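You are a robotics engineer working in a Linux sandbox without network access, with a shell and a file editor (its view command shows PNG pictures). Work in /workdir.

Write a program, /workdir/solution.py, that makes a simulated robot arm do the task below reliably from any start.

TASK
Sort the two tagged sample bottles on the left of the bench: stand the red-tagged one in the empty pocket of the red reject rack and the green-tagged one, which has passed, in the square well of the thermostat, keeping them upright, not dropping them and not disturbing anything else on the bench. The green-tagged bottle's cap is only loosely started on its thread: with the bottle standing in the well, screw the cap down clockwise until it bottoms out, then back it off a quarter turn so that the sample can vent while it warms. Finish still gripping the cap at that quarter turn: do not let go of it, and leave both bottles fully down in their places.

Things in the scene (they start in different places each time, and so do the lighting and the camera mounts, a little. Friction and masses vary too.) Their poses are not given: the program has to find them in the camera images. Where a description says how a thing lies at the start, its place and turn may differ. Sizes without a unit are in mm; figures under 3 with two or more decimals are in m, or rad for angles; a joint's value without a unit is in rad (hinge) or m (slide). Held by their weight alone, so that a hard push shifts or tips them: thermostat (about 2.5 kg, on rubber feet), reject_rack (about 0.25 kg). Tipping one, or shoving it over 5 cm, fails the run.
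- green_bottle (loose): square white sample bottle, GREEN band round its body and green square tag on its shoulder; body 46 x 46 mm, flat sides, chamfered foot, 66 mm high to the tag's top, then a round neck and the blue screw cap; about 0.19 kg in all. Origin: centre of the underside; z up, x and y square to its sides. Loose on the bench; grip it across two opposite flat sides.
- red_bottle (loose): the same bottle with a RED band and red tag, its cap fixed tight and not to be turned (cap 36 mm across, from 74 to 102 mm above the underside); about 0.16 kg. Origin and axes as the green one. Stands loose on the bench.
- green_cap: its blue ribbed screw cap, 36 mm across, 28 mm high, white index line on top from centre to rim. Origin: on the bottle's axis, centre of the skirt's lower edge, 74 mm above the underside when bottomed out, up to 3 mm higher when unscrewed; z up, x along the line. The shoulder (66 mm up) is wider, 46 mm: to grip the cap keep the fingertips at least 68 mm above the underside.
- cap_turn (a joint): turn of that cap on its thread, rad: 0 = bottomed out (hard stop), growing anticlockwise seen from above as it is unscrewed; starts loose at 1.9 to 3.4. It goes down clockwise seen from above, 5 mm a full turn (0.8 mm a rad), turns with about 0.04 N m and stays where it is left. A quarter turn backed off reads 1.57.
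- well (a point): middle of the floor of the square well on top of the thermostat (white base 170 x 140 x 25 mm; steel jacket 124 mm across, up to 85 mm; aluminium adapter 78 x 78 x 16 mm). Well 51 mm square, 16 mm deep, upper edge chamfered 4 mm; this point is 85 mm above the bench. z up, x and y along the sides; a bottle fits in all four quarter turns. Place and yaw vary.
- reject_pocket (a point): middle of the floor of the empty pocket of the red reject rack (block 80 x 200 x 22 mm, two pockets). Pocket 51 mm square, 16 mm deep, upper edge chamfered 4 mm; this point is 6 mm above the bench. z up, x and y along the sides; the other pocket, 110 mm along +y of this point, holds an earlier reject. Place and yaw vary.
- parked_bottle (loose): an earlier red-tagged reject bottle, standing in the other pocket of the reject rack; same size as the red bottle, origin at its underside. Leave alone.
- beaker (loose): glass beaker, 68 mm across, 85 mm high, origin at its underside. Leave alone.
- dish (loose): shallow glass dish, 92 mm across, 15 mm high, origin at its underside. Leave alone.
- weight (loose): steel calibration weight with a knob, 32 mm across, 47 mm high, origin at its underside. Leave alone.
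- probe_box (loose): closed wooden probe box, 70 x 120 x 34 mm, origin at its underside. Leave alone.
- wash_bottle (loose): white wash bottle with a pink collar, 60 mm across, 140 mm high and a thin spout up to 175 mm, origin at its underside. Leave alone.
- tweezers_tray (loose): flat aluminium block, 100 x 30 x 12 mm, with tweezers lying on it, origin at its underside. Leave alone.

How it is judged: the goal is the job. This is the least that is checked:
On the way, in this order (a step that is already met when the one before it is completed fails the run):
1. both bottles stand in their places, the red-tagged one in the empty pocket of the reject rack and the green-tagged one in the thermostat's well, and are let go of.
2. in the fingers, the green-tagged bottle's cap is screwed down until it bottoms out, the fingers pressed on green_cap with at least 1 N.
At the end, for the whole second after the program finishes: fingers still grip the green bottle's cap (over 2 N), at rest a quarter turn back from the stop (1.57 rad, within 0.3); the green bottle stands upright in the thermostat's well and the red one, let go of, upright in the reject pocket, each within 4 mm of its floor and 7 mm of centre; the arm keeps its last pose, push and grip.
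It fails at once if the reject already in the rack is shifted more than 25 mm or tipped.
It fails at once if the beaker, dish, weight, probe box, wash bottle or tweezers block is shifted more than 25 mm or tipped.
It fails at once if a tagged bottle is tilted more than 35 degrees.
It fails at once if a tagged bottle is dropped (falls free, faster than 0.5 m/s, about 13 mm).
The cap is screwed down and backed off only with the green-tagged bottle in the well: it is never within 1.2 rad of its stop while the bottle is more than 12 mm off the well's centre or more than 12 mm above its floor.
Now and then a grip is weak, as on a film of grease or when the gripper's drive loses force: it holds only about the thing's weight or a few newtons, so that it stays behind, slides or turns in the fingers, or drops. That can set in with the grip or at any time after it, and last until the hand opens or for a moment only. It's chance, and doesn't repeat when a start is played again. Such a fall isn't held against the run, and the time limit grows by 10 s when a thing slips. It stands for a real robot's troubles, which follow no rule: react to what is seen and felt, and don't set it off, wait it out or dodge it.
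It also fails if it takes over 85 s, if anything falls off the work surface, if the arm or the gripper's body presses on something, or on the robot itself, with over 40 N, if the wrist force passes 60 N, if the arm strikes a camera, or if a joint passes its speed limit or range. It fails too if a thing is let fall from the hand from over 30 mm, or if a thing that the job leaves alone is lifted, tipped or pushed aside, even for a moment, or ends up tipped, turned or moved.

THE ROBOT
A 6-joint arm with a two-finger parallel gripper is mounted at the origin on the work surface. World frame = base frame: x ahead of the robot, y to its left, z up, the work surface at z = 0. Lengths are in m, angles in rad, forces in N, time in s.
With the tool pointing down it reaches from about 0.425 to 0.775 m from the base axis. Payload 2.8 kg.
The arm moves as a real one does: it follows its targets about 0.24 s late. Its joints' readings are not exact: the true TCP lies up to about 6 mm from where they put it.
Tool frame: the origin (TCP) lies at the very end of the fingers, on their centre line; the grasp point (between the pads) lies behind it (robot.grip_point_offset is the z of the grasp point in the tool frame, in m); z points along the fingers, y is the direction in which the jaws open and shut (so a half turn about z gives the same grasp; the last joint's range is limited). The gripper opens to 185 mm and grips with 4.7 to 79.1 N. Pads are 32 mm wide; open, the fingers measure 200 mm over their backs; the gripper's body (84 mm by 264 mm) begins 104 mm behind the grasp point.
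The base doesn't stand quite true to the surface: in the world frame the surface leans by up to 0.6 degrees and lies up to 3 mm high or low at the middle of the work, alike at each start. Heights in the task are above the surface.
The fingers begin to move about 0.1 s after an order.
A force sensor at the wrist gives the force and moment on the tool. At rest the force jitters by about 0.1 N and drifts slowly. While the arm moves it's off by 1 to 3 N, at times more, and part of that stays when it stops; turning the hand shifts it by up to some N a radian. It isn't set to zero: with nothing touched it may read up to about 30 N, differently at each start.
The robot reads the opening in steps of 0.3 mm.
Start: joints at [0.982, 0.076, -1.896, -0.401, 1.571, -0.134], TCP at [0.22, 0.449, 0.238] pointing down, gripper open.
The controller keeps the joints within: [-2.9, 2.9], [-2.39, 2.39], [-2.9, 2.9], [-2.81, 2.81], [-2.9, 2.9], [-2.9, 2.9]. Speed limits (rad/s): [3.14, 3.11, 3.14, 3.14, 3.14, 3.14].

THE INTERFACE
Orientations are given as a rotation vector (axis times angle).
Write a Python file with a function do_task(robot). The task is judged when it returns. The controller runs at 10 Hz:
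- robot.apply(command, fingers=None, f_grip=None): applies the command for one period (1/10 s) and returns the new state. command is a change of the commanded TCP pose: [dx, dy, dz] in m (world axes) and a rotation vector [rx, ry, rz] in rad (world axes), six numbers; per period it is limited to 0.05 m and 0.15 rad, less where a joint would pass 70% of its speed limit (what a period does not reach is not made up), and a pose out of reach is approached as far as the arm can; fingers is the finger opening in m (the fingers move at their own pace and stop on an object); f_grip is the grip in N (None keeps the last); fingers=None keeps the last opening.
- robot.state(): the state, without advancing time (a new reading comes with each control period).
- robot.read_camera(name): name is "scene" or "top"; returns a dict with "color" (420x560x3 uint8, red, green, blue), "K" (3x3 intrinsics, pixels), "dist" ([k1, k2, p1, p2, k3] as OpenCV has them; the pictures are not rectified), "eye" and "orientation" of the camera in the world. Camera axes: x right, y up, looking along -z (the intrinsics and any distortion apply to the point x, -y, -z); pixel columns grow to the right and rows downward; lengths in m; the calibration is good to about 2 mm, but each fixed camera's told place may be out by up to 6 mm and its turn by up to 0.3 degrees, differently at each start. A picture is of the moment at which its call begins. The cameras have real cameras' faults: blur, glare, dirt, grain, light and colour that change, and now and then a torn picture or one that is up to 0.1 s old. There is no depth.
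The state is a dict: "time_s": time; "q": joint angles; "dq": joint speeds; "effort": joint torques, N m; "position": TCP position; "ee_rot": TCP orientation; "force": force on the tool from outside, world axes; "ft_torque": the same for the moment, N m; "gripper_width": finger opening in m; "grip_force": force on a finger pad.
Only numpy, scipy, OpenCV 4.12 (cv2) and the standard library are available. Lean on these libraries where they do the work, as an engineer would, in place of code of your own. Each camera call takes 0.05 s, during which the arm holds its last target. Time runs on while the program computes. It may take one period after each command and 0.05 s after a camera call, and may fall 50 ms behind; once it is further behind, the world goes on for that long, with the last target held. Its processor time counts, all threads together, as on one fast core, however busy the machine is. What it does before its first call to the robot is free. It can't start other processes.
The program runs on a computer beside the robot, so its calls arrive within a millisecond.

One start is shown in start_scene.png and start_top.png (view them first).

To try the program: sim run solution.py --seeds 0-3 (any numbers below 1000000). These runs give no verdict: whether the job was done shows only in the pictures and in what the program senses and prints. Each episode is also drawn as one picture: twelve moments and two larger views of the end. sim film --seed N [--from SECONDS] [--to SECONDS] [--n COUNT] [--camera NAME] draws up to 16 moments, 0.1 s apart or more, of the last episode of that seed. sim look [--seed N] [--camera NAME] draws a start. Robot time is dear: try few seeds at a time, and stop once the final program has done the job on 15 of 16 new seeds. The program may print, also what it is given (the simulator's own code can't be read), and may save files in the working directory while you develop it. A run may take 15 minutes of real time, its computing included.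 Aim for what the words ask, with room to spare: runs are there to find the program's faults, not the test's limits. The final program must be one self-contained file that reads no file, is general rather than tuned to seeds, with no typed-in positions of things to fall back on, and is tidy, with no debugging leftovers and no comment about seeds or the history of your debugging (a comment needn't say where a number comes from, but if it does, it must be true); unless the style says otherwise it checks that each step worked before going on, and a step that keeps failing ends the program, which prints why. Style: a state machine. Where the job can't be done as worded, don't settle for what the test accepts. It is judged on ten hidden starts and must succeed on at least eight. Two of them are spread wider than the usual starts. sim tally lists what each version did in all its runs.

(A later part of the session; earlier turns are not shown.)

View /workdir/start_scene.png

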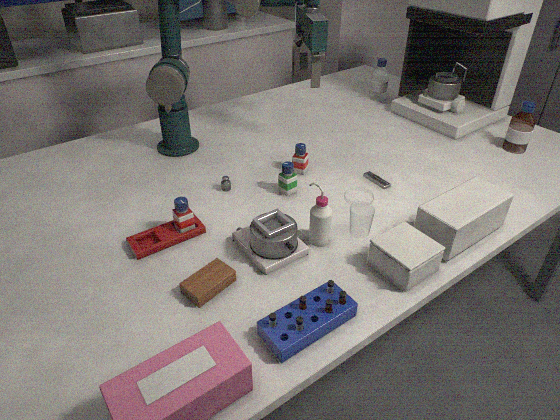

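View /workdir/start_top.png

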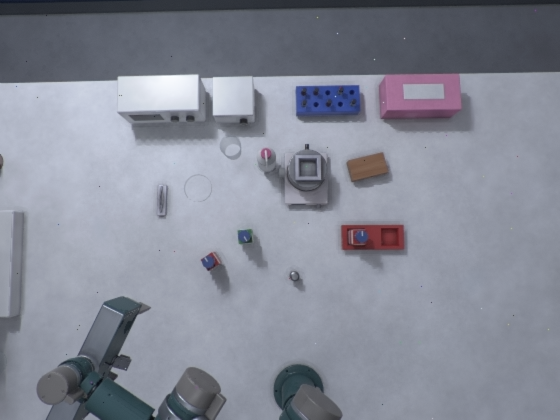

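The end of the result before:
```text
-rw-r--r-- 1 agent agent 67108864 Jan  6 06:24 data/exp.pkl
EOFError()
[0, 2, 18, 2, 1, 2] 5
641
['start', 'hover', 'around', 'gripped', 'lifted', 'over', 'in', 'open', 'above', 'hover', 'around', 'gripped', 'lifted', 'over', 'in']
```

```bash
cd /workdir; rm data/exp.pkl; python3 - <<'E'
import pickle,numpy as np,cv2
from vis import *
from scipy.spatial.transform import Rotation as R
np.set_printoptions(suppress=True,linewidth=200,precision=3)
L,S=pickle.load(open('data/exp2.pkl','rb'))
f0=L[0][2]['force'];t0=L[0][2]['ft_torque']
for i,(t,c,s) in enumerate(L):
    if t in('go','carry') and i%6: continue
    if t in('insert','lift','desc','open','cap','back') and i%2: continue
    M=R.from_rotvec(s['ee_rot']).as_matrix()
    print(t[:5],'%.1f'%s['time_s'],'z%.1f'%(c[2]*1e3),((s['position']-c[:3])*1e3).round(1),'%.2f %.3f'%(c[3],np.arctan2(M[1,0],M[0,0])-c[3]),(s['force']-f0).round(1),(s['ft_torque']-t0),'%.1f %.1f'%(s['gripper_width']*1e3,s['grip_force']))
ims=[]
for t,s,fr in S[1:]:
    o=[]
    for n in('scene','top'):
        c=Camera(fr[n][0]);im=np.median([f['color'] for f in fr[n]],0).astype(np.uint8)
        u,v=c.project(s['position']+[0,0,.02])
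        o.append(cv2.resize(cv2.getRectSubPix(im,(64,90 if n=='scene' else 64),(float(round(u))+.5,float(round(v))+.5))[...,::-1],None,fx=4,fy=4,interpolation=cv2.INTER_CUBIC))
    ims.append(np.vstack(o))
cv2.imwrite('pics/z.png',np.vstack([np.hstack(ims[:7]),np.hstack(ims[7:])]))
E
```

View /workdir/pics/z.png

```text
go 2.0 z238.6 [-0.   0.  -0.5] 1.12 0.000 [0. 0. 0.] [0. 0. 0.] 184.7 0.0
go 2.6 z240.0 [-15.3   9.5   0.3] 1.04 0.058 [-0.5 -0.1  0. ] [0.015 0.043 0.004] 136.4 0.0
go 3.2 z240.0 [-38.7  22.3   1.5] 0.72 0.145 [-0.3 -0.2 -0.3] [ 0.036 -0.007  0.008] 85.1 0.0
go 3.8 z240.0 [-47.6  27.2   1.6] 0.27 0.176 [-0.8  0.5 -0.3] [ 0.098 -0.109  0.028] 85.1 0.0
go 4.4 z240.0 [-39.8  22.3   1.8] -0.13 0.146 [-0.9 -0.3 -0.2] [ 0.095 -0.233  0.06 ] 85.1 0.0
go 5.0 z240.0 [-15.2   7.8   1.7] -0.34 0.054 [-0.5 -0.7 -0.3] [ 0.058 -0.332  0.077] 85.1 0.0
go 5.6 z180.0 [ 1.1  0.8 38.7] -0.34 0.001 [-0.8  0.2  0.2] [ 0.066 -0.303  0.078] 85.1 0.0
go 6.2 z120.0 [ 0.2  0.4 10. ] -0.34 0.000 [-0.4 -0.4 -0.7] [ 0.086 -0.321  0.083] 85.1 0.0
desc 7.2 z117.1 [0.1 0.1 3.1] -0.34 -0.000 [-0.5 -0.2  0.1] [ 0.081 -0.312  0.069] 85.1 0.0
desc 7.4 z109.4 [0.2 0.1 8.2] -0.34 -0.000 [-0.4 -0.3  0.2] [ 0.076 -0.31   0.084] 85.1 0.0
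desc 7.6 z98.2 [ 0.2  0.1 12.4] -0.34 -0.000 [-0.1 -0.5  0.5] [ 0.081 -0.308  0.083] 85.1 0.0
desc 7.8 z85.0 [ 0.1  0.1 15.1] -0.34 -0.000 [-0.9 -0.5 -0.1] [ 0.087 -0.316  0.074] 85.1 0.0
desc 8.0 z71.0 [ 0.1  0.1 16.2] -0.34 -0.000 [-0.2 -0.3  0.3] [ 0.087 -0.296  0.082] 85.1 0.0
desc 8.2 z57.8 [ 0.1  0.1 15.8] -0.34 -0.000 [-0.5 -0.2 -0.4] [ 0.078 -0.312  0.081] 85.1 0.0
desc 8.4 z46.6 [ 0.1  0.1 13.8] -0.34 -0.000 [ 0.1 -0.3 -0.2] [ 0.073 -0.306  0.085] 85.1 0.0
desc 8.6 z38.9 [ 0.   0.1 10.2] -0.34 -0.000 [-0.2 -0.5 -0.5] [ 0.077 -0.307  0.077] 85.1 0.0
desc 8.8 z36.0 [-0.   0.1  5. ] -0.34 -0.000 [ 0.  -0.9 -0.1] [ 0.083 -0.309  0.073] 85.1 0.0
desc 9.0 z36.0 [0.  0.1 1.3] -0.34 -0.000 [-0.5 -0.2 -0.2] [ 0.083 -0.308  0.076] 85.1 0.0
desc 9.2 z36.0 [0.2 0.1 0.7] -0.34 -0.000 [-0.4 -0.4 -0.3] [ 0.087 -0.311  0.08 ] 85.1 0.0
close 9.8 z36.0 [0.1 0.1 0.4] -0.34 -0.000 [-0.6 -0.5  0. ] [ 0.077 -0.307  0.074] 85.1 0.0
close 9.9 z36.0 [0.1 0.1 0.3] -0.34 -0.000 [-0.5 -0.5 -0.1] [ 0.077 -0.309  0.08 ] 73.4 0.0
close 10.0 z36.0 [0.1 0.1 0.4] -0.34 -0.000 [-0.5 -0.4 -0.2] [ 0.077 -0.313  0.069] 55.5 0.0
close 10.1 z36.0 [0.1 0.1 0.3] -0.34 -0.000 [-0.3 -0.7 -0.5] [ 0.017 -0.346  0.073] 46.0 25.0
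close 10.2 z36.0 [0.1 0.1 0.3] -0.34 -0.000 [-0.5 -0.1 -0.4] [ 0.091 -0.319  0.075] 46.0 25.0
close 10.3 z36.0 [0.1 0.1 0.3] -0.34 -0.000 [-0.5 -0.3 -0.3] [ 0.103 -0.31   0.076] 46.0 25.0
close 10.4 z36.0 [0.1 0.1 0.4] -0.34 -0.000 [-0.4 -0.3 -0.3] [ 0.107 -0.316  0.067] 46.0 25.0
close 10.5 z36.0 [0.1 0.1 0.3] -0.34 -0.000 [-0.5 -0.2 -0.4] [ 0.095 -0.303  0.07 ] 46.0 25.0
close 10.6 z36.0 [0.1 0.1 0.4] -0.34 -0.000 [-0.4 -0.1 -0.3] [ 0.096 -0.315  0.072] 46.0 25.0
close 10.7 z36.0 [0.1 0.1 0.4] -0.34 -0.000 [-0.5 -0.1 -0.4] [ 0.108 -0.322  0.072] 46.0 25.0
close 10.8 z36.0 [0.1 0.1 0.3] -0.34 -0.000 [-0.6 -0.1 -0.4] [ 0.1  -0.32  0.07] 46.0 25.0
close 10.9 z36.0 [0.1 0.1 0.3] -0.34 -0.000 [-0.5 -0.1 -0.3] [ 0.102 -0.306  0.078] 46.0 25.0
lift 11.3 z37.8 [ 0.1  0.1 -1.4] -0.34 -0.000 [-0.5 -0.2 -0.3] [ 0.104 -0.315  0.077] 46.0 25.0
lift 11.5 z48.0 [ -0.2   0.  -11.6] -0.34 -0.000 [ 0.  -0.1 -0.8] [ 0.11  -0.43   0.074] 46.0 25.0
lift 11.7 z58.2 [ -2.8  -0.6 -15.2] -0.34 -0.000 [-0.7 -0.4 -2.1] [ 0.066 -0.277  0.072] 46.0 25.0
lift 11.9 z60.0 [-0.4 -0.  -4.4] -0.34 -0.000 [-0.3 -0.3 -1.2] [ 0.081 -0.324  0.071] 46.0 25.0
lift 12.1 z60.0 [-0.1  0.  -0.6] -0.34 -0.000 [-0.2 -0.5 -1.7] [ 0.086 -0.311  0.085] 46.0 25.0
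lift 12.3 z60.0 [-0.2  0.  -0.2] -0.34 -0.000 [-0.2 -0.5 -1.8] [ 0.069 -0.314  0.073] 46.0 25.0
lift 12.8 z63.0 [ 0.   0.1 -2.7] -0.34 -0.000 [-0.2 -0.4 -1.6] [ 0.089 -0.325  0.073] 46.0 25.0
lift 13.0 z84.3 [ -0.5  -0.1 -20.6] -0.34 -0.000 [-0.3 -0.1 -2.8] [ 0.075 -0.316  0.079] 46.0 25.0
lift 13.2 z119.4 [ -0.1   0.  -36.9] -0.34 -0.000 [-0.2 -0.2 -2.2] [ 0.074 -0.322  0.073] 46.0 25.0
lift 13.4 z160.4 [  0.4   0.2 -45.8] -0.34 -0.000 [-0.6 -0.  -2.3] [ 0.091 -0.326  0.073] 46.0 25.0
lift 13.6 z199.4 [  0.8   0.3 -45.6] -0.34 -0.000 [-0.3 -0.7 -1.2] [ 0.078 -0.311  0.078] 46.0 25.0
lift 13.8 z228.5 [  1.    0.3 -35.9] -0.34 -0.000 [-0.4 -0.7 -1.4] [ 0.082 -0.307  0.073] 46.0 25.0
lift 14.0 z240.0 [  1.1   0.3 -16.7] -0.34 -0.000 [-0.2 -0.4 -1. ] [ 0.075 -0.306  0.074] 46.0 25.0
carry 14.2 z240.0 [ 1.6  4.6 -2.4] -0.34 -0.001 [-0.4  0.2 -1.3] [ 0.115 -0.321  0.072] 46.0 25.0
carry 14.8 z240.0 [ 6.6 29.1  0.4] -0.33 -0.008 [-0.8  0.1 -1.6] [ 0.112 -0.332  0.068] 46.0 25.0
carry 15.4 z240.0 [10.8 46.1  0.6] -0.30 -0.013 [-0.5 -0.2 -1.4] [ 0.105 -0.318  0.064] 46.0 25.0
carry 16.0 z240.0 [12.5 53.7  0.6] -0.26 -0.015 [-0.3 -0.8 -1.3] [ 0.095 -0.299  0.07 ] 46.0 25.0
carry 16.6 z240.0 [ 9.9 52.5  0.4] -0.22 -0.015 [-1.   0.  -1.7] [ 0.113 -0.256  0.077] 46.0 25.0
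carry 17.2 z240.0 [ 7.8 40.1  1.5] -0.19 -0.012 [-0.   0.3 -1.9] [ 0.094 -0.281  0.071] 46.0 25.0
carry 17.8 z240.0 [ 4.  17.4  0.4] -0.17 -0.005 [-0.1 -0.4 -1.6] [ 0.077 -0.268  0.072] 46.0 25.0
carry 18.4 z222.1 [ 1.3 -0.5 16. ] -0.17 0.000 [-0.1 -0.4 -0.1] [ 0.063 -0.314  0.059] 46.0 25.0
carry 19.0 z154.0 [ 0.4 -0.1 29.6] -0.17 0.000 [-0.7 -0.2 -1.9] [ 0.117 -0.283  0.062] 46.0 25.0
carry 19.6 z85.9 [ 0.1  0.1 23.8] -0.17 0.000 [-0.2 -0.7 -1.9] [ 0.115 -0.282  0.07 ] 46.0 25.0
carry 20.2 z68.0 [0.  0.2 2. ] -0.17 0.000 [-0.1  0.2 -2.1] [ 0.116 -0.278  0.073] 46.0 25.0
inser 21.0 z68.0 [0.1 0.1 0.4] -0.17 0.000 [-0.3 -0.2 -1.7] [ 0.124 -0.289  0.068] 46.0 25.0
inser 21.2 z68.0 [0.1 0.1 0.4] -0.17 0.000 [-0.4 -0.  -1.7] [ 0.107 -0.281  0.057] 46.0 25.0
inser 21.4 z66.4 [0.1 0.1 1.8] -0.17 0.000 [-0.1 -0.2 -1.7] [ 0.116 -0.285  0.063] 46.0 25.0
inser 21.6 z64.8 [0.1 0.1 2.1] -0.17 0.000 [-0.4 -0.3 -1.6] [ 0.107 -0.28   0.069] 46.0 25.0
inser 21.8 z63.2 [0.1 0.1 2.2] -0.17 -0.000 [-0.1 -0.5 -1.6] [ 0.11  -0.284  0.069] 46.0 25.0
inser 22.0 z61.6 [0.1 0.1 2.2] -0.17 0.000 [-0.  -1.  -1.6] [ 0.114 -0.285  0.072] 46.0 25.0
inser 22.2 z60.0 [0.1 0.1 2.2] -0.17 0.000 [-0.  -0.1 -1.4] [ 0.107 -0.281  0.054] 46.0 25.0
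inser 22.4 z58.4 [0.1 0.1 2.2] -0.17 0.000 [-0.2 -0.6 -1.5] [ 0.115 -0.278  0.061] 46.0 25.0
inser 22.6 z56.8 [0.1 0.1 2.2] -0.17 0.000 [-0.4 -0.8 -1.7] [ 0.114 -0.288  0.061] 46.0 25.0
inser 22.8 z55.2 [0.1 0.1 2.2] -0.17 -0.000 [-0.3 -0.3 -1.2] [ 0.11  -0.277  0.06 ] 46.0 25.0
inser 23.0 z53.6 [0.1 0.1 2.2] -0.17 0.000 [-0.4 -0.1 -1.2] [ 0.108 -0.284  0.062] 46.0 25.0
inser 23.2 z52.0 [0.1 0.1 2.2] -0.17 0.000 [-0.3 -0.2 -1.3] [ 0.116 -0.285  0.072] 46.0 25.0
inser 23.4 z50.4 [0.1 0.1 2.2] -0.17 0.000 [-0.6 -0.2 -1.3] [ 0.097 -0.277  0.063] 46.0 25.0
inser 23.6 z48.8 [0.1 0.1 2.2] -0.17 0.000 [-0.3 -0.3 -1.3] [ 0.109 -0.285  0.068] 46.0 25.0
inser 23.8 z47.2 [0.1 0.1 2.2] -0.17 0.000 [-0.5 -0.5 -1.1] [ 0.104 -0.283  0.063] 46.0 25.0
inser 24.0 z45.6 [0.1 0.1 2.2] -0.17 0.000 [-0.2 -0.2 -1.4] [ 0.099 -0.289  0.066] 46.0 25.0
inser 24.2 z44.0 [0.1 0.1 2.2] -0.17 0.000 [-0.1 -0.2 -1.2] [ 0.113 -0.277  0.068] 46.0 25.0
inser 24.4 z42.4 [0.1 0.1 2.2] -0.17 0.000 [-0.4 -0.6 -1.4] [ 0.106 -0.283  0.072] 46.0 25.0
inser 24.6 z40.8 [0.1 0.1 2.2] -0.17 0.000 [-0.2 -0.5 -1.4] [ 0.112 -0.27   0.07 ] 46.0 25.0
inser 24.8 z39.2 [0.1 0.1 2.2] -0.17 0.000 [-0.6 -0.4 -1.5] [ 0.116 -0.284  0.06 ] 46.0 25.0
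inser 25.0 z37.6 [0.1 0.1 2.2] -0.17 0.000 [-0.3 -0.3 -1.6] [ 0.112 -0.283  0.075] 46.0 25.0
inser 25.2 z36.8 [ 0.9 -0.7  2.9] -0.17 0.000 [-2.1  2.1 10.1] [0.988 0.342 0.09 ] 46.0 25.0
inser 25.4 z36.8 [ 1.4 -1.2  2.9] -0.17 0.000 [-2.9  2.7 13.5] [1.229 0.55  0.076] 46.0 25.0
inser 25.6 z36.8 [ 1.5 -1.3  2.9] -0.17 0.000 [-3.4  3.1 14.4] [1.393 0.672 0.082] 46.0 25.0
open 26.1 z36.8 [ 1.5 -1.3  2.9] -0.17 0.000 [-3.2  2.9 14.6] [1.353 0.633 0.079] 46.0 25.0
open 26.3 z36.8 [ 0.4 -0.2  0.5] -0.17 0.000 [-0.7 -0.5 -0.7] [ 0.116 -0.266  0.061] 68.4 0.0
open 26.5 z36.8 [ 0.4 -0.2  0.5] -0.17 -0.000 [-0.6 -0.5 -0.6] [ 0.118 -0.275  0.061] 70.0 0.0
open 26.7 z36.8 [ 0.4 -0.2  0.5] -0.17 0.000 [-0.7 -0.6 -0.5] [ 0.108 -0.281  0.066] 70.0 0.0
open 27.2 z37.8 [-0.   0.2 -0.9] -0.17 0.000 [-0.6 -0.4 -0.3] [ 0.108 -0.276  0.058] 70.0 0.0
open 27.4 z45.0 [-0.9  1.1 -9.1] -0.17 0.000 [-0.6 -0.7 -0.1] [ 0.093 -0.29   0.072] 70.0 0.0
open 27.6 z57.5 [ -2.2   2.4 -16.7] -0.17 0.000 [-0.8 -0.4 -0.7] [ 0.11  -0.285  0.066] 70.0 0.0
open 27.8 z73.1 [ -0.9   1.1 -18.3] -0.17 0.000 [-0.4 -0.9 -0.5] [ 0.109 -0.284  0.06 ] 70.0 0.0
open 28.0 z89.7 [ -0.1   0.3 -19. ] -0.17 0.000 [-0.  -0.2 -0.3] [ 0.102 -0.274  0.068] 70.0 0.0
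open 28.2 z105.3 [  0.1   0.1 -18.1] -0.17 0.000 [-0.3 -0.9 -0.1] [ 0.107 -0.273  0.063] 70.0 0.0
open 28.4 z117.8 [  0.2  -0.  -15. ] -0.17 0.000 [-0.4 -0.4 -0.1] [ 0.113 -0.281  0.058] 70.0 0.0
open 28.6 z125.0 [ 0.2 -0.  -9.4] -0.17 0.000 [-0.1 -0.3 -0.2] [ 0.099 -0.28   0.064] 70.0 0.0
open 28.8 z126.0 [ 0.2 -0.  -2.6] -0.17 0.000 [-0.  -0.2  0.4] [ 0.099 -0.271  0.072] 70.0 0.0
open 29.0 z126.0 [ 0.   0.2 -0.4] -0.17 0.000 [-0.5 -0.2 -0.4] [ 0.111 -0.277  0.064] 70.0 0.0
go 29.9 z192.5 [ -0.    0.2 -39.7] -0.17 0.000 [-0.9 -1.  -1.6] [ 0.099 -0.278  0.074] 70.0 0.0
go 30.5 z240.0 [ 0.7 -4.2 -3. ] -0.17 -0.001 [-0.2 -0.2  0.5] [ 0.113 -0.278  0.068] 80.6 0.0
go 31.1 z240.0 [  0.2 -25.    0.3] -0.15 -0.010 [-0.2 -0.9 -0.3] [ 0.08  -0.279  0.072] 85.1 0.0
go 31.7 z240.0 [  1.2 -41.2   0.5] -0.12 -0.015 [-0.2 -0.3  0.1] [ 0.094 -0.255  0.068] 85.1 0.0
go 32.3 z240.0 [  1.6 -51.4   0.6] -0.07 -0.019 [-0.4  0.2 -0.2] [ 0.118 -0.26   0.066] 85.1 0.0
go 32.9 z240.0 [  1.7 -55.5   0.5] -0.02 -0.021 [-1.5 -0.9 -0.5] [ 0.121 -0.245  0.056] 85.1 0.0
go 33.5 z240.0 [ -1.6 -53.5  -0.5] 0.03 -0.020 [-0.9 -0.7  0.1] [ 0.107 -0.227  0.064] 85.1 0.0
go 34.1 z240.0 [ -0.3 -44.6   1.2] 0.08 -0.016 [-0.5 -0.1  0.4] [ 0.119 -0.21   0.056] 85.1 0.0
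go 34.7 z240.0 [  0.7 -28.5   0.6] 0.11 -0.010 [-0.4 -0.8 -0.7] [ 0.133 -0.205  0.051] 85.1 0.0
go 35.3 z240.0 [ 0.3 -6.4  0.4] 0.12 -0.002 [-0.  -0.1 -0.2] [ 0.13  -0.207  0.053] 85.1 0.0
go 35.9 z162.2 [ 1.4  0.9 41.5] 0.12 -0.000 [-0.1  0.   0. ] [ 0.103 -0.2    0.046] 85.1 0.0
go 36.5 z120.0 [0.3 0.1 4.4] 0.12 -0.000 [-0.3 -0.4 -0.9] [ 0.1   -0.21   0.055] 85.1 0.0
desc 37.2 z119.3 [0.  0.3 1.2] 0.12 0.000 [-0.1 -0.1 -0.2] [ 0.107 -0.197  0.048] 85.1 0.0
desc 37.4 z113.8 [0.1 0.3 5.7] 0.12 0.000 [-0.5  0.1  0. ] [ 0.102 -0.209  0.049] 85.1 0.0
desc 37.6 z104.2 [ 0.1  0.3 10.5] 0.12 0.000 [ 0.  -0.2  0.3] [ 0.104 -0.206  0.05 ] 85.1 0.0
desc 37.8 z91.8 [ 0.   0.3 13.9] 0.12 0.000 [-0.  -0.5  0. ] [ 0.109 -0.199  0.05 ] 85.1 0.0
desc 38.0 z78.0 [ 0.   0.3 15.8] 0.12 0.000 [ 0.2 -0.6  0.2] [ 0.101 -0.201  0.053] 85.1 0.0
desc 38.2 z64.2 [-0.   0.2 16.2] 0.12 0.000 [-0.5 -0.4  0. ] [ 0.101 -0.202  0.049] 85.1 0.0
desc 38.4 z51.8 [-0.   0.2 15. ] 0.12 0.000 [-0.2 -0.6 -0.2] [ 0.098 -0.202  0.042] 85.1 0.0
desc 38.6 z42.2 [-0.   0.2 12.2] 0.12 0.000 [-0.  -0.3 -0.3] [ 0.107 -0.215  0.049] 85.1 0.0
desc 38.8 z36.7 [-0.1  0.2  7.8] 0.12 0.000 [-0.5  0.1 -0.6] [ 0.105 -0.199  0.039] 85.1 0.0
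desc 39.0 z36.0 [-0.1  0.2  2.6] 0.12 0.000 [-0.3 -0.3 -0.3] [ 0.106 -0.201  0.055] 85.1 0.0
desc 39.2 z36.0 [-0.   0.3  0.9] 0.12 0.000 [-0.5 -0.3 -0.4] [ 0.105 -0.193  0.05 ] 85.1 0.0
desc 39.4 z36.0 [0.1 0.3 0.6] 0.12 0.000 [-0.5 -0.5 -0.3] [ 0.109 -0.205  0.051] 85.1 0.0
close 39.9 z36.0 [-0.   0.2  0.4] 0.12 0.000 [-0.5 -0.5 -0.5] [ 0.114 -0.202  0.055] 85.1 0.0
close 40.0 z36.0 [-0.   0.2  0.4] 0.12 0.000 [-0.5 -0.7 -0.6] [ 0.122 -0.205  0.045] 73.4 0.0
close 40.1 z36.0 [-0.   0.2  0.3] 0.12 0.000 [-0.4 -0.6 -0.5] [ 0.119 -0.208  0.053] 55.5 0.0
close 40.2 z36.0 [-0.   0.2  0.3] 0.12 0.000 [-0.6 -0.5 -0.4] [ 0.145 -0.16   0.044] 46.3 24.8
close 40.3 z36.0 [-0.   0.2  0.3] 0.12 0.000 [-0.6 -0.5 -0.4] [ 0.129 -0.185  0.035] 46.3 24.8
close 40.4 z36.0 [-0.   0.2  0.4] 0.12 0.000 [-0.4 -0.4 -0.3] [ 0.135 -0.17   0.046] 46.3 24.8
close 40.5 z36.0 [-0.   0.2  0.3] 0.12 0.000 [-0.5 -0.5 -0.5] [ 0.129 -0.185  0.039] 46.3 24.8
close 40.6 z36.0 [-0.   0.2  0.3] 0.12 0.000 [-0.6 -0.6 -0.4] [ 0.127 -0.179  0.046] 46.3 24.8
close 40.7 z36.0 [-0.   0.2  0.4] 0.12 0.000 [-0.4 -0.5 -0.4] [ 0.134 -0.179  0.037] 46.3 24.8
close 40.8 z36.0 [-0.   0.2  0.4] 0.12 0.000 [-0.5 -0.5 -0.4] [ 0.129 -0.173  0.033] 46.3 24.8
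close 40.9 z36.0 [-0.   0.2  0.4] 0.12 0.000 [-0.5 -0.4 -0.4] [ 0.125 -0.185  0.039] 46.3 24.8
close 41.0 z36.0 [-0.   0.2  0.3] 0.12 0.000 [-0.6 -0.5 -0.4] [ 0.134 -0.19   0.052] 46.3 24.8
lift 41.5 z42.2 [-0.   0.2 -5.9] 0.12 0.000 [-0.5 -0.5 -0.4] [ 0.13  -0.173  0.046] 46.3 24.8
lift 41.7 z53.8 [ -1.9  -1.1 -15.4] 0.12 0.000 [-0.7  0.  -2.6] [ 0.104 -0.234  0.044] 46.3 24.8
lift 41.9 z60.0 [-1.5 -0.8 -9.8] 0.12 0.000 [-0.3  0.3 -1.9] [ 0.115 -0.224  0.05 ] 46.3 24.8
lift 42.1 z60.0 [-0.1  0.2 -1.5] 0.12 0.000 [-0.5 -0.4 -1.8] [ 0.114 -0.215  0.053] 46.3 24.8
lift 42.3 z60.0 [-0.3  0.  -0.4] 0.12 0.000 [-0.5 -0.2 -1.9] [ 0.097 -0.225  0.046] 46.3 24.8
lift 42.5 z60.0 [-0.2  0.1  0. ] 0.12 0.000 [-0.1 -0.3 -1.8] [ 0.103 -0.211  0.051] 46.3 24.8
lift 43.0 z71.5 [ -0.3   0.1 -10.6] 0.12 0.000 [-0.3 -0.6 -2.4] [ 0.115 -0.221  0.048] 46.3 24.8
lift 43.2 z100.6 [ -0.5  -0.2 -29.7] 0.12 0.000 [ 0.4 -0.1 -3.1] [ 0.102 -0.223  0.051] 46.3 24.8
lift 43.4 z139.6 [  0.2  -0.  -42.6] 0.12 -0.000 [ 0.1  0.5 -2.8] [ 0.112 -0.226  0.048] 46.3 24.8
lift 43.6 z180.6 [  0.7   0.3 -47.1] 0.12 -0.000 [ 0.2 -0.1 -2.2] [ 0.103 -0.216  0.043] 46.3 24.8
lift 43.8 z215.7 [  1.    0.5 -42.1] 0.12 -0.000 [ 0.  -0.1 -2.5] [ 0.116 -0.214  0.046] 46.3 24.8
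lift 44.0 z237.0 [  1.1   0.5 -27.7] 0.12 -0.000 [ 0.4 -0.3 -1.8] [ 0.098 -0.207  0.065] 46.3 24.8
carry 44.4 z240.0 [-0.  12.9 -0.8] 0.10 0.017 [-1.   0.2 -2.7] [ 0.116 -0.164  0.043] 46.3 24.8
carry 45.0 z240.0 [-1.3 44.   0.6] -0.03 0.060 [-0.7 -0.4 -2.6] [ 0.141 -0.234  0.055] 46.3 24.8
carry 45.6 z240.0 [-1.4 52.5  0.7] -0.22 0.072 [-1.  -1.  -2.5] [ 0.106 -0.283  0.062] 46.3 24.8
carry 46.2 z240.0 [-1.3 36.2  0.6] -0.36 0.049 [-0.6 -0.6 -2.4] [ 0.043 -0.312  0.072] 46.3 24.8
carry 46.8 z233.1 [0.1 2.6 7. ] -0.40 0.003 [-0.5 -0.7 -2.1] [ 0.033 -0.317  0.081] 46.3 24.8
carry 47.4 z171.1 [ 0.4  0.3 27.1] -0.40 0.000 [-0.6 -0.4 -2.1] [ 0.072 -0.334  0.082] 46.3 24.8
carry 48.0 z147.0 [-0.2  0.2  2.6] -0.40 0.000 [-0.5 -0.4 -2.5] [ 0.072 -0.332  0.089] 46.3 24.8
inser 48.7 z147.0 [0.1 0.1 0.4] -0.40 0.000 [-0.3 -0.4 -2.1] [ 0.07  -0.341  0.077] 46.3 24.8
inser 48.9 z147.0 [0.1 0.1 0.4] -0.40 -0.000 [-0.2 -0.3 -2.3] [ 0.088 -0.335  0.081] 46.3 24.8
inser 49.1 z145.4 [0.1 0.1 1.8] -0.40 0.000 [-0.2 -0.1 -2.2] [ 0.078 -0.331  0.081] 46.3 24.8
inser 49.3 z143.8 [0.1 0.1 2.1] -0.40 -0.000 [-0.4 -0.1 -2.4] [ 0.074 -0.332  0.079] 46.3 24.8
inser 49.5 z142.2 [0.1 0.1 2.2] -0.40 -0.000 [-0.3 -0.3 -2.2] [ 0.08  -0.329  0.075] 46.3 24.8
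inser 49.7 z140.6 [0.1 0.1 2.2] -0.40 0.000 [-0.3 -0.  -2.3] [ 0.061 -0.334  0.079] 46.3 24.8
inser 49.9 z139.0 [0.1 0.1 2.2] -0.40 -0.000 [-0.2 -0.1 -2.4] [ 0.079 -0.329  0.089] 46.3 24.8
inser 50.1 z137.4 [0.1 0.1 2.2] -0.40 0.000 [-0.4 -0.1 -2.2] [ 0.066 -0.337  0.073] 46.3 24.8
inser 50.3 z135.8 [0.1 0.1 2.2] -0.40 0.000 [-0.4 -0.1 -1.9] [ 0.067 -0.324  0.071] 46.3 24.8
inser 50.5 z134.2 [0.1 0.1 2.2] -0.40 -0.000 [-0.4 -0.2 -2. ] [ 0.064 -0.336  0.076] 46.3 24.8
inser 50.7 z132.6 [0.1 0.1 2.2] -0.40 -0.000 [-0.2 -0.5 -2.6] [ 0.077 -0.335  0.089] 46.3 24.8
inser 50.9 z131.0 [0.1 0.1 2.2] -0.40 0.000 [-0.2 -0.2 -2.1] [ 0.075 -0.328  0.076] 46.3 24.8
inser 51.1 z129.4 [0.2 0.  2.4] -0.40 -0.000 [-1.2 -1.7  0.2] [-0.362 -0.054  0.119] 46.3 24.8
inser 51.3 z128.6 [ 0.7 -0.3  2.2] -0.40 -0.000 [-1.6 -3.5  0.7] [-1.045  0.158  0.171] 46.3 24.8
inser 51.5 z128.6 [-0.4 -0.3 -0. ] -0.40 -0.001 [-1.2 -2.6 -1.5] [-0.562  0.037  0.166] 46.3 24.8
inser 51.7 z128.6 [-0.3 -0.3  0. ] -0.40 -0.001 [-1.9 -2.8 -2.2] [-0.614  0.144  0.176] 46.3 24.8
open 52.2 z128.6 [-0.2 -0.4  0.1] -0.40 -0.001 [-2.1 -3.1 -2.2] [-0.739  0.201  0.183] 46.3 24.8
open 52.4 z128.6 [0.3 0.2 0.5] -0.40 -0.001 [-0.3 -0.4 -0.3] [ 0.08  -0.318  0.091] 68.4 0.0
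open 52.6 z128.6 [0.3 0.2 0.5] -0.40 -0.001 [-0.4 -0.3 -0.1] [ 0.073 -0.319  0.078] 70.0 0.0
open 52.8 z128.6 [0.4 0.2 0.5] -0.40 -0.001 [-0.4 -0.3 -0.2] [ 0.082 -0.323  0.072] 70.0 0.0
open 53.3 z129.7 [ 0.3  0.2 -0.6] -0.40 -0.001 [-0.3 -0.4 -0.2] [ 0.074 -0.314  0.084] 70.0 0.0
open 53.5 z137.6 [-0.4  0.3 -8.9] -0.40 -0.001 [-0.3 -0.2 -1.1] [ 0.078 -0.328  0.092] 70.0 0.0
open 53.7 z150.9 [ -0.7   0.3 -15.2] -0.40 -0.001 [ 0.3 -0.  -0.4] [ 0.07  -0.328  0.073] 70.0 0.0
open 53.9 z166.8 [  0.1   0.5 -17.6] -0.40 0.000 [-0.3 -0.1 -0.4] [ 0.084 -0.321  0.081] 70.0 0.0
open 54.1 z182.7 [  0.4   0.5 -18.2] -0.40 0.000 [-0.5 -0.3 -0. ] [ 0.062 -0.328  0.081] 70.0 0.0
open 54.3 z196.0 [  0.5   0.5 -15.7] -0.40 0.000 [-0.3 -0.6 -0.5] [ 0.079 -0.329  0.087] 70.0 0.0
open 54.5 z203.9 [  0.5   0.5 -10.1] -0.40 0.000 [-0.8 -0.1 -0.2] [ 0.083 -0.306  0.094] 70.0 0.0
open 54.7 z205.0 [ 0.4  0.3 -2.8] -0.40 0.000 [-0.6  0.  -0. ] [ 0.072 -0.322  0.072] 70.0 0.0
open 54.9 z205.0 [ 0.1  0.3 -0.4] -0.40 0.000 [-0.7 -0.3 -0.1] [ 0.077 -0.322  0.08 ] 70.0 0.0
cap 55.4 z205.0 [0.  0.2 0.3] -0.39 -0.007 [-0.7 -0.1 -0.1] [ 0.07  -0.321  0.075] 70.0 0.0
cap 55.6 z205.0 [0.  0.2 0.3] -0.34 -0.047 [-0.6 -0.3 -0.5] [ 0.082 -0.323  0.086] 70.0 0.0
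cap 55.8 z205.0 [0.1 0.2 0.3] -0.25 -0.096 [0.  0.2 0.4] [ 0.088 -0.303  0.074] 70.0 0.0
cap 56.0 z205.0 [0.1 0.2 0.3] -0.12 -0.139 [-1.  -0.6 -0.9] [ 0.106 -0.289  0.061] 70.0 0.0
cap 56.2 z205.0 [0.1 0.2 0.3] 0.03 -0.172 [-0.2  0.2 -0.7] [ 0.108 -0.262  0.064] 70.0 0.0
cap 56.4 z205.0 [0.  0.2 0.3] 0.21 -0.196 [-0.5  0.4 -0.8] [ 0.11  -0.231  0.054] 70.0 0.0
cap 56.6 z205.0 [0.1 0.2 0.3] 0.39 -0.209 [-0.5 -0.1 -0.5] [ 0.125 -0.182  0.044] 70.0 0.0
cap 56.8 z205.0 [0.1 0.2 0.3] 0.57 -0.212 [ 0.2  0.  -0.1] [ 0.1   -0.143  0.043] 70.0 0.0
cap 57.0 z205.0 [0.1 0.2 0.3] 0.74 -0.205 [0.3 0.3 0. ] [ 0.103 -0.101  0.025] 70.0 0.0
cap 57.2 z205.0 [0.1 0.2 0.3] 0.89 -0.187 [-0.3 -0.3 -0.4] [ 0.082 -0.057  0.007] 70.0 0.0
cap 57.4 z205.0 [0.1 0.2 0.3] 1.02 -0.160 [-0.2  0.1 -0.3] [ 0.06  -0.032  0.009] 70.0 0.0
cap 57.6 z205.0 [0.1 0.2 0.3] 1.11 -0.122 [-0.2 -0.3 -0.1] [ 0.041 -0.007  0.011] 70.0 0.0
cap 57.8 z205.0 [0.1 0.2 0.3] 1.16 -0.074 [-0.3 -0.4 -0.2] [0.013 0.006 0.007] 70.0 0.0
cap 58.0 z205.0 [0.1 0.2 0.3] 1.17 -0.023 [-0.5 -0.  -0.2] [-0.003  0.017 -0.013] 70.0 0.0
cap 58.2 z205.0 [0.1 0.2 0.3] 1.17 -0.004 [-0.   0.1 -0.4] [-0.015  0.02   0.002] 70.0 0.0
cap 58.7 z203.8 [0.1 0.2 1.5] 1.17 0.000 [-0.2 -0.1 -0.4] [-0.001  0.022  0.002] 70.0 0.0
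cap 58.9 z195.9 [0.5 0.2 9.7] 1.17 0.000 [-0.6 -0.  -1.2] [-0.001  0.064 -0.005] 70.0 0.0
cap 59.1 z184.0 [ 1.5  0.1 15.9] 1.17 0.000 [-0.5 -0.  -0.2] [-0.004  0.034 -0.   ] 70.0 0.0
cap 59.3 z172.1 [ 0.4  0.2 14.5] 1.17 0.000 [-0.3 -0.5 -0.1] [-0.003  0.021 -0.   ] 70.0 0.0
cap 59.5 z164.2 [ 0.1  0.2 10.4] 1.17 0.000 [-0.6 -0.1 -0. ] [ 0.006  0.02  -0.001] 70.0 0.0
cap 59.7 z163.0 [-0.1  0.2  3.4] 1.17 0.000 [-0.2 -0.3 -0.6] [-0.006  0.016  0.005] 70.0 0.0
cap 59.9 z163.0 [0.1 0.2 1. ] 1.17 0.000 [-0.1 -0.1 -0. ] [-0.008  0.021 -0.   ] 70.0 0.0
capcl 60.4 z163.0 [0.1 0.2 0.4] 1.17 0.000 [-0.4 -0.3 -0.1] [-0.005  0.016  0.002] 70.0 0.0
capcl 60.5 z163.0 [0.1 0.2 0.4] 1.17 0.000 [-0.6 -0.1 -0.2] [-0.001  0.029  0.   ] 58.3 0.0
capcl 60.6 z163.0 [0.1 0.2 0.4] 1.17 0.000 [-1.2 -0.3  0.7] [-0.005  0.235 -0.002] 40.5 0.4
capcl 60.7 z163.0 [-0.   0.2  0.3] 1.17 0.000 [-1.8  0.1  0.9] [0.051 0.425 0.02 ] 36.0 14.9
capcl 60.8 z163.0 [-0.   0.2  0.3] 1.17 0.000 [-1.8  0.3  1. ] [0.061 0.421 0.022] 36.0 14.9
capcl 60.9 z163.0 [-0.   0.2  0.3] 1.17 0.000 [-1.7  0.1  1.1] [0.057 0.419 0.022] 36.0 14.9
capcl 61.0 z163.0 [-0.   0.2  0.3] 1.17 0.000 [-1.8  0.2  1. ] [0.048 0.424 0.015] 36.0 14.9
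capcl 61.1 z163.0 [-0.   0.2  0.3] 1.17 0.000 [-1.9  0.1  0.9] [0.052 0.428 0.015] 36.0 14.9
capcl 61.2 z163.0 [-0.   0.2  0.3] 1.17 0.000 [-1.8  0.2  1.1] [0.058 0.411 0.012] 36.0 14.9
capcl 61.3 z163.0 [-0.   0.2  0.3] 1.17 0.000 [-1.7  0.1  1. ] [0.061 0.425 0.015] 36.0 14.9
capcl 61.4 z163.0 [-0.   0.2  0.3] 1.17 0.000 [-1.7  0.2  0.9] [0.051 0.417 0.019] 36.0 14.9
capcl 61.5 z163.0 [-0.   0.2  0.3] 1.17 0.000 [-1.8  0.1  0.9] [0.045 0.437 0.018] 36.0 14.9
screw 61.9 z163.0 [-0.   0.2  0.3] 1.17 0.000 [-1.8  0.2  0.9] [0.057 0.426 0.015] 36.0 14.9
screw 62.0 z163.0 [-0.   0.2  0.3] 1.12 0.050 [-1.9  0.   1. ] [0.058 0.436 0.028] 36.0 14.9
screw 62.1 z162.9 [-0.   0.2  0.4] 1.07 0.087 [-1.9  0.5  1.1] [0.14  0.506 0.038] 36.0 14.9
screw 62.2 z162.9 [-0.   0.2  0.4] 1.02 0.105 [-1.2  0.3  0.3] [0.145 0.43  0.036] 36.0 14.9
screw 62.3 z162.8 [-0.   0.2  0.4] 0.97 0.114 [-1.3  0.3 -0.5] [0.194 0.383 0.046] 36.0 14.9
screw 62.4 z162.8 [-0.   0.2  0.4] 0.92 0.118 [-1.2  0.7  1.2] [0.172 0.335 0.051] 36.0 14.9
screw 62.5 z162.8 [0.1 0.2 0.4] 0.87 0.119 [-1.1  0.5  0.6] [0.17  0.265 0.048] 36.0 14.9
screw 62.6 z162.7 [0.1 0.2 0.4] 0.82 0.120 [-1.5  0.5  0.4] [0.177 0.237 0.036] 36.0 14.9
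screw 62.7 z162.7 [0.1 0.2 0.4] 0.77 0.120 [-0.9  0.7 -0. ] [0.205 0.226 0.041] 36.0 14.9
screw 62.8 z162.6 [0.1 0.2 0.4] 0.72 0.120 [-0.7  0.3 -0.2] [0.213 0.212 0.06 ] 36.0 14.9
screw 62.9 z162.6 [0.2 0.1 0.5] 0.67 0.120 [-0.9  0.9  0.1] [0.218 0.204 0.063] 36.0 14.9
screw 63.0 z162.6 [0.2 0.2 0.5] 0.62 0.121 [-0.4  0.7  0.4] [0.212 0.176 0.055] 36.0 14.9
screw 63.1 z162.5 [0.1 0.2 0.4] 0.57 0.121 [-0.5  0.2  1.3] [0.174 0.116 0.054] 36.0 14.9
screw 63.2 z162.5 [0.1 0.1 0.5] 0.52 0.121 [-1.  -0.4  0.6] [0.058 0.05  0.056] 36.0 14.8
screw 63.3 z162.4 [0.1 0.1 0.5] 0.47 0.121 [-0.3 -0.4  0.1] [-0.074  0.031  0.066] 36.0 14.8
screw 63.4 z162.4 [ 0.1 -0.1  0.5] 0.42 0.121 [-0.5 -1.8  0.2] [-0.179  0.02   0.073] 36.0 14.8
screw 63.5 z162.4 [ 0.1 -0.2  0.5] 0.37 0.121 [ 0.3 -1.7 -0.7] [-0.312 -0.067  0.086] 36.0 14.8
screw 63.7 z162.3 [ 0.1 -0.4  0.5] 0.32 0.085 [-0.3 -2.3  0.2] [-0.538 -0.097  0.079] 36.0 14.8
screw 63.8 z162.3 [ 0.1 -0.5  0.5] 0.27 0.102 [-0.4 -2.4 -0.1] [-0.637 -0.127  0.084] 36.0 14.7
screw 63.9 z162.2 [ 0.2 -0.6  0.5] 0.22 0.112 [-0.  -2.7 -0.4] [-0.758 -0.16   0.093] 36.0 14.7
screw 64.0 z162.2 [ 0.2 -0.6  0.6] 0.17 0.117 [-0.6 -2.6  0.5] [-0.601 -0.002  0.081] 36.0 14.8
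screw 64.1 z162.2 [ 0.2 -0.6  0.6] 0.12 0.119 [-0.7 -3.  -0.1] [-0.856 -0.067  0.093] 36.0 14.7
screw 64.2 z162.1 [ 0.2 -0.6  0.6] 0.07 0.120 [-1.2 -3.3  1. ] [-0.789  0.041  0.099] 35.7 14.8
screw 64.3 z162.1 [ 0.  -0.6  0.5] 0.02 0.120 [-1.1 -2.4  0.7] [-0.743  0.077  0.112] 35.7 14.8
screw 64.4 z162.0 [-0.  -0.7  0.5] -0.03 0.120 [-1.1 -3.4  0.5] [-0.917  0.065  0.104] 35.7 14.8
screw 64.5 z162.0 [ 0.  -0.7  0.6] -0.08 0.120 [-1.6 -3.8 -0.1] [-0.846  0.089  0.109] 35.7 14.8
screw 64.6 z162.0 [ 0.  -0.7  0.4] -0.13 0.121 [-1.2 -3.   0.6] [-0.917  0.075  0.112] 35.7 14.8
screw 64.7 z161.9 [-0.  -0.7  0.4] -0.18 0.121 [-1.1 -3.4 -0.6] [-0.934  0.018  0.111] 35.7 14.8
screw 64.8 z161.9 [-0.1 -0.7  0.3] -0.23 0.121 [-1.1 -3.5  0.1] [-1.03   0.059  0.118] 35.7 14.8
screw 64.9 z161.8 [-0.1 -0.7  0.3] -0.28 0.121 [-1.6 -3.7 -0.1] [-0.973  0.042  0.123] 35.7 14.8
screw 65.0 z161.8 [-0.2 -0.7  0.2] -0.33 0.121 [-1.6 -3.5 -0.1] [-0.989  0.047  0.125] 35.7 14.8
screw 65.1 z161.8 [-0.1 -0.7  0.3] -0.38 0.121 [-2.  -3.1 -0. ] [-0.797  0.09   0.124] 35.7 14.9
screw 65.2 z161.7 [-0.2 -0.7  0.3] -0.43 0.121 [-2.  -3.5 -0.8] [-1.067  0.172  0.119] 35.7 14.8
screw 65.4 z161.7 [-0.2 -0.8  0.3] -0.48 0.085 [-2.5 -4.1 -0.4] [-1.095  0.277  0.133] 35.7 14.9
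screw 65.5 z161.6 [-0.3 -0.8  0.2] -0.53 0.102 [-3.2 -4.1  1.5] [-1.058  0.424  0.141] 35.7 14.9
screw 65.6 z161.6 [-0.3 -0.8  0.3] -0.58 0.112 [-3.  -3.5  0. ] [-1.14   0.465  0.137] 35.7 14.9
screw 65.7 z161.6 [-0.3 -0.8  0.3] -0.63 0.117 [-2.8 -3.7  0.8] [-1.139  0.575  0.138] 35.7 14.9
screw 65.8 z161.5 [-0.3 -1.   0.3] -0.68 0.119 [-4.4 -4.1  3.2] [-1.241  0.812  0.138] 35.7 14.9
screw 65.9 z161.5 [-0.3 -1.1  0.4] -0.73 0.120 [-4.1 -3.9  3. ] [-1.212  0.9    0.15 ] 35.7 14.9
screw 66.0 z161.4 [-0.2 -1.1  0.4] -0.78 0.120 [-4.7 -4.7  2.7] [-1.332  0.996  0.145] 35.7 15.0
screw 66.1 z161.4 [-0.2 -1.1  0.5] -0.83 0.120 [-5.5 -4.6  4. ] [-1.406  1.081  0.151] 35.7 15.0
screw 66.2 z161.4 [-0.3 -1.2  0.4] -0.88 0.121 [-5.7 -4.9  4.1] [-1.461  1.203  0.142] 35.7 15.0
screw 66.3 z161.3 [-0.3 -1.3  0.4] -0.93 0.121 [-6.7 -5.3  5.6] [-1.571  1.442  0.167] 35.7 15.0
screw 66.4 z161.3 [-0.3 -1.3  0.5] -0.98 0.121 [-7.7 -6.7  6.7] [-1.657  1.718  0.17 ] 35.7 15.0
screw 66.5 z161.2 [-0.3 -1.3  0.6] -1.03 0.121 [-8.  -5.2  8. ] [-1.587  1.922  0.17 ] 35.7 15.0
screw 66.6 z161.2 [-0.3 -1.4  0.6] -1.08 0.121 [-9.4 -4.9  9.1] [-1.572  2.199  0.174] 35.7 15.0
screw 66.7 z161.2 [-0.3 -1.4  0.7] -1.13 0.121 [-10.1  -5.7  10.3] [-1.601  2.373  0.171] 35.7 15.1
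screw 66.8 z161.1 [-0.2 -1.4  0.8] -1.18 0.121 [-11.5  -4.9  10.6] [-1.608  2.649  0.171] 35.7 15.1
screw 66.9 z161.1 [-0.1 -1.4  0.8] -1.23 0.121 [-12.2  -5.2  12.7] [-1.608  2.835  0.178] 35.7 15.1
screw 67.1 z161.0 [-0.  -1.4  1. ] -1.28 0.085 [-12.6  -5.3  13.6] [-1.506  3.099  0.192] 35.7 15.2
screw 67.2 z161.0 [-0.  -1.4  1. ] -1.33 0.102 [-13.5  -5.   14.2] [-1.518  3.303  0.186] 35.7 15.2
screw 67.3 z161.0 [ 0.1 -1.4  1.1] -1.38 0.112 [-12.7  -4.7  14.8] [-1.394  3.284  0.189] 35.7 15.3
screw 67.4 z160.9 [ 0.  -1.4  1.2] -1.43 0.117 [-14.6  -4.5  15.5] [-1.375  3.563  0.194] 35.7 15.3
screw 67.5 z160.9 [ 0.  -1.3  1.2] -1.48 0.119 [-10.2  -3.   10.4] [-0.955  2.371  0.181] 35.7 15.2
screw 67.6 z160.8 [ 0.1 -1.4  1.1] -1.53 0.120 [-11.9  -3.5  14.1] [-0.98   2.835  0.182] 35.7 15.3
screw 67.7 z160.8 [ 0.1 -1.3  1.1] -1.58 0.120 [-12.8  -3.1  14.6] [-0.934  3.096  0.188] 35.7 15.3
screw 67.8 z160.8 [ 0.1 -1.3  1.2] -1.63 0.121 [-13.3  -3.4  15.5] [-1.061  3.285  0.425] 35.7 15.4
screw 67.9 z160.8 [ 0.4 -1.4  1.5] -1.63 0.072 [-10.2  -4.   14.7] [-1.14   2.521  0.427] 36.0 15.4
screw 68.0 z160.8 [ 0.5 -1.4  1.4] -1.63 0.037 [-10.2  -3.2  15.2] [-1.103  2.353  0.523] 36.0 15.4
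screw 68.1 z160.8 [ 0.5 -1.4  1.5] -1.63 0.018 [-10.9  -3.8  15.7] [-1.156  2.549  0.557] 36.0 15.4
screw 68.2 z160.8 [ 0.5 -1.4  1.5] -1.63 0.010 [-10.4  -3.8  16.7] [-1.11   2.46   0.479] 36.0 15.5
screw 68.3 z160.8 [ 0.5 -1.4  1.5] -1.63 0.006 [-10.8  -4.2  16.7] [-1.184  2.54   0.542] 36.0 15.5
screw 68.4 z160.8 [ 0.6 -1.4  1.5] -1.63 0.004 [-10.8  -4.1  16.7] [-1.171  2.564  0.563] 36.0 15.5
back 68.9 z160.8 [ 0.5 -1.3  1.4] -1.53 -0.086 [-7.7 -1.8 11.2] [-0.625  1.539  0.274] 36.0 15.3
back 69.1 z160.9 [ 0.5 -1.3  1.3] -1.43 -0.114 [-6.1 -0.4 10.3] [-0.288  1.169  0.074] 36.0 15.2
back 69.3 z161.0 [ 0.6 -1.3  1.2] -1.33 -0.119 [-5.4 -0.8 10.2] [-0.306  0.806  0.067] 36.0 15.1
back 69.5 z161.1 [ 0.6 -1.3  1.2] -1.23 -0.120 [-4.4 -0.4  8.6] [-0.227  0.476  0.066] 36.0 15.1
back 69.7 z161.2 [ 0.6 -1.2  1.1] -1.13 -0.121 [-3.4 -0.5  8.9] [-0.193  0.203  0.066] 36.0 15.0
back 69.9 z161.2 [ 0.6 -1.1  1. ] -1.03 -0.121 [-2.5 -0.4  8. ] [-0.036 -0.07   0.064] 36.0 14.9
back 70.1 z161.3 [ 0.6 -0.9  1. ] -0.93 -0.121 [-1.5  0.4  7.8] [ 0.134 -0.307  0.062] 36.0 14.9
back 70.3 z161.4 [ 0.7 -0.8  0.9] -0.83 -0.121 [-0.4  1.   8.3] [ 0.327 -0.512  0.049] 36.0 14.8
back 70.5 z161.5 [ 0.6 -0.7  0.7] -0.73 -0.121 [-0.7  0.4  3.4] [ 0.232 -0.339  0.068] 35.7 14.9
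back 70.7 z161.6 [ 0.6 -0.7  0.6] -0.63 -0.121 [-0.5  0.6  4.2] [ 0.384 -0.371  0.038] 35.7 14.9
back 70.9 z161.6 [ 0.6 -0.7  0.6] -0.53 -0.121 [-1.   1.3  5.3] [ 0.58  -0.328  0.039] 35.7 14.9
back 71.1 z161.7 [ 0.6 -0.5  0.5] -0.43 -0.121 [-1.8  0.9  2.5] [ 0.437 -0.175  0.028] 35.7 14.9
back 71.3 z161.8 [ 0.6 -0.5  0.4] -0.33 -0.121 [-1.5  1.3  3.8] [ 0.704 -0.111  0.019] 35.7 14.9
back 71.5 z161.9 [ 0.6 -0.5  0.3] -0.23 -0.121 [-1.3  1.6  2.7] [0.709 0.031 0.029] 35.7 14.9
back 71.7 z162.0 [ 0.5 -0.5  0.2] -0.13 -0.121 [-2.   1.9  2.2] [0.807 0.177 0.024] 35.7 14.9
back 71.9 z162.0 [ 0.5 -0.5  0.1] -0.03 -0.121 [-2.5  2.6  2.3] [0.878 0.292 0.005] 35.7 15.0
back 72.1 z162.1 [ 0.6 -0.3  0. ] 0.07 -0.121 [-2.7  2.6  5.2] [ 1.093  0.494 -0.001] 35.7 15.0
back 72.3 z162.1 [ 0.6 -0.2  0. ] 0.07 -0.036 [-2.6  2.8  4.2] [1.074 0.518 0.001] 35.7 15.0
back 72.5 z162.1 [ 0.4 -0.2 -0.1] 0.07 -0.008 [-3.6  3.1  7.9] [ 1.146  0.715 -0.015] 35.7 15.0
back 72.7 z162.1 [ 0.4 -0.2 -0.1] 0.07 -0.002 [-3.6  3.2  8.2] [ 1.183  0.733 -0.018] 35.7 15.0
```

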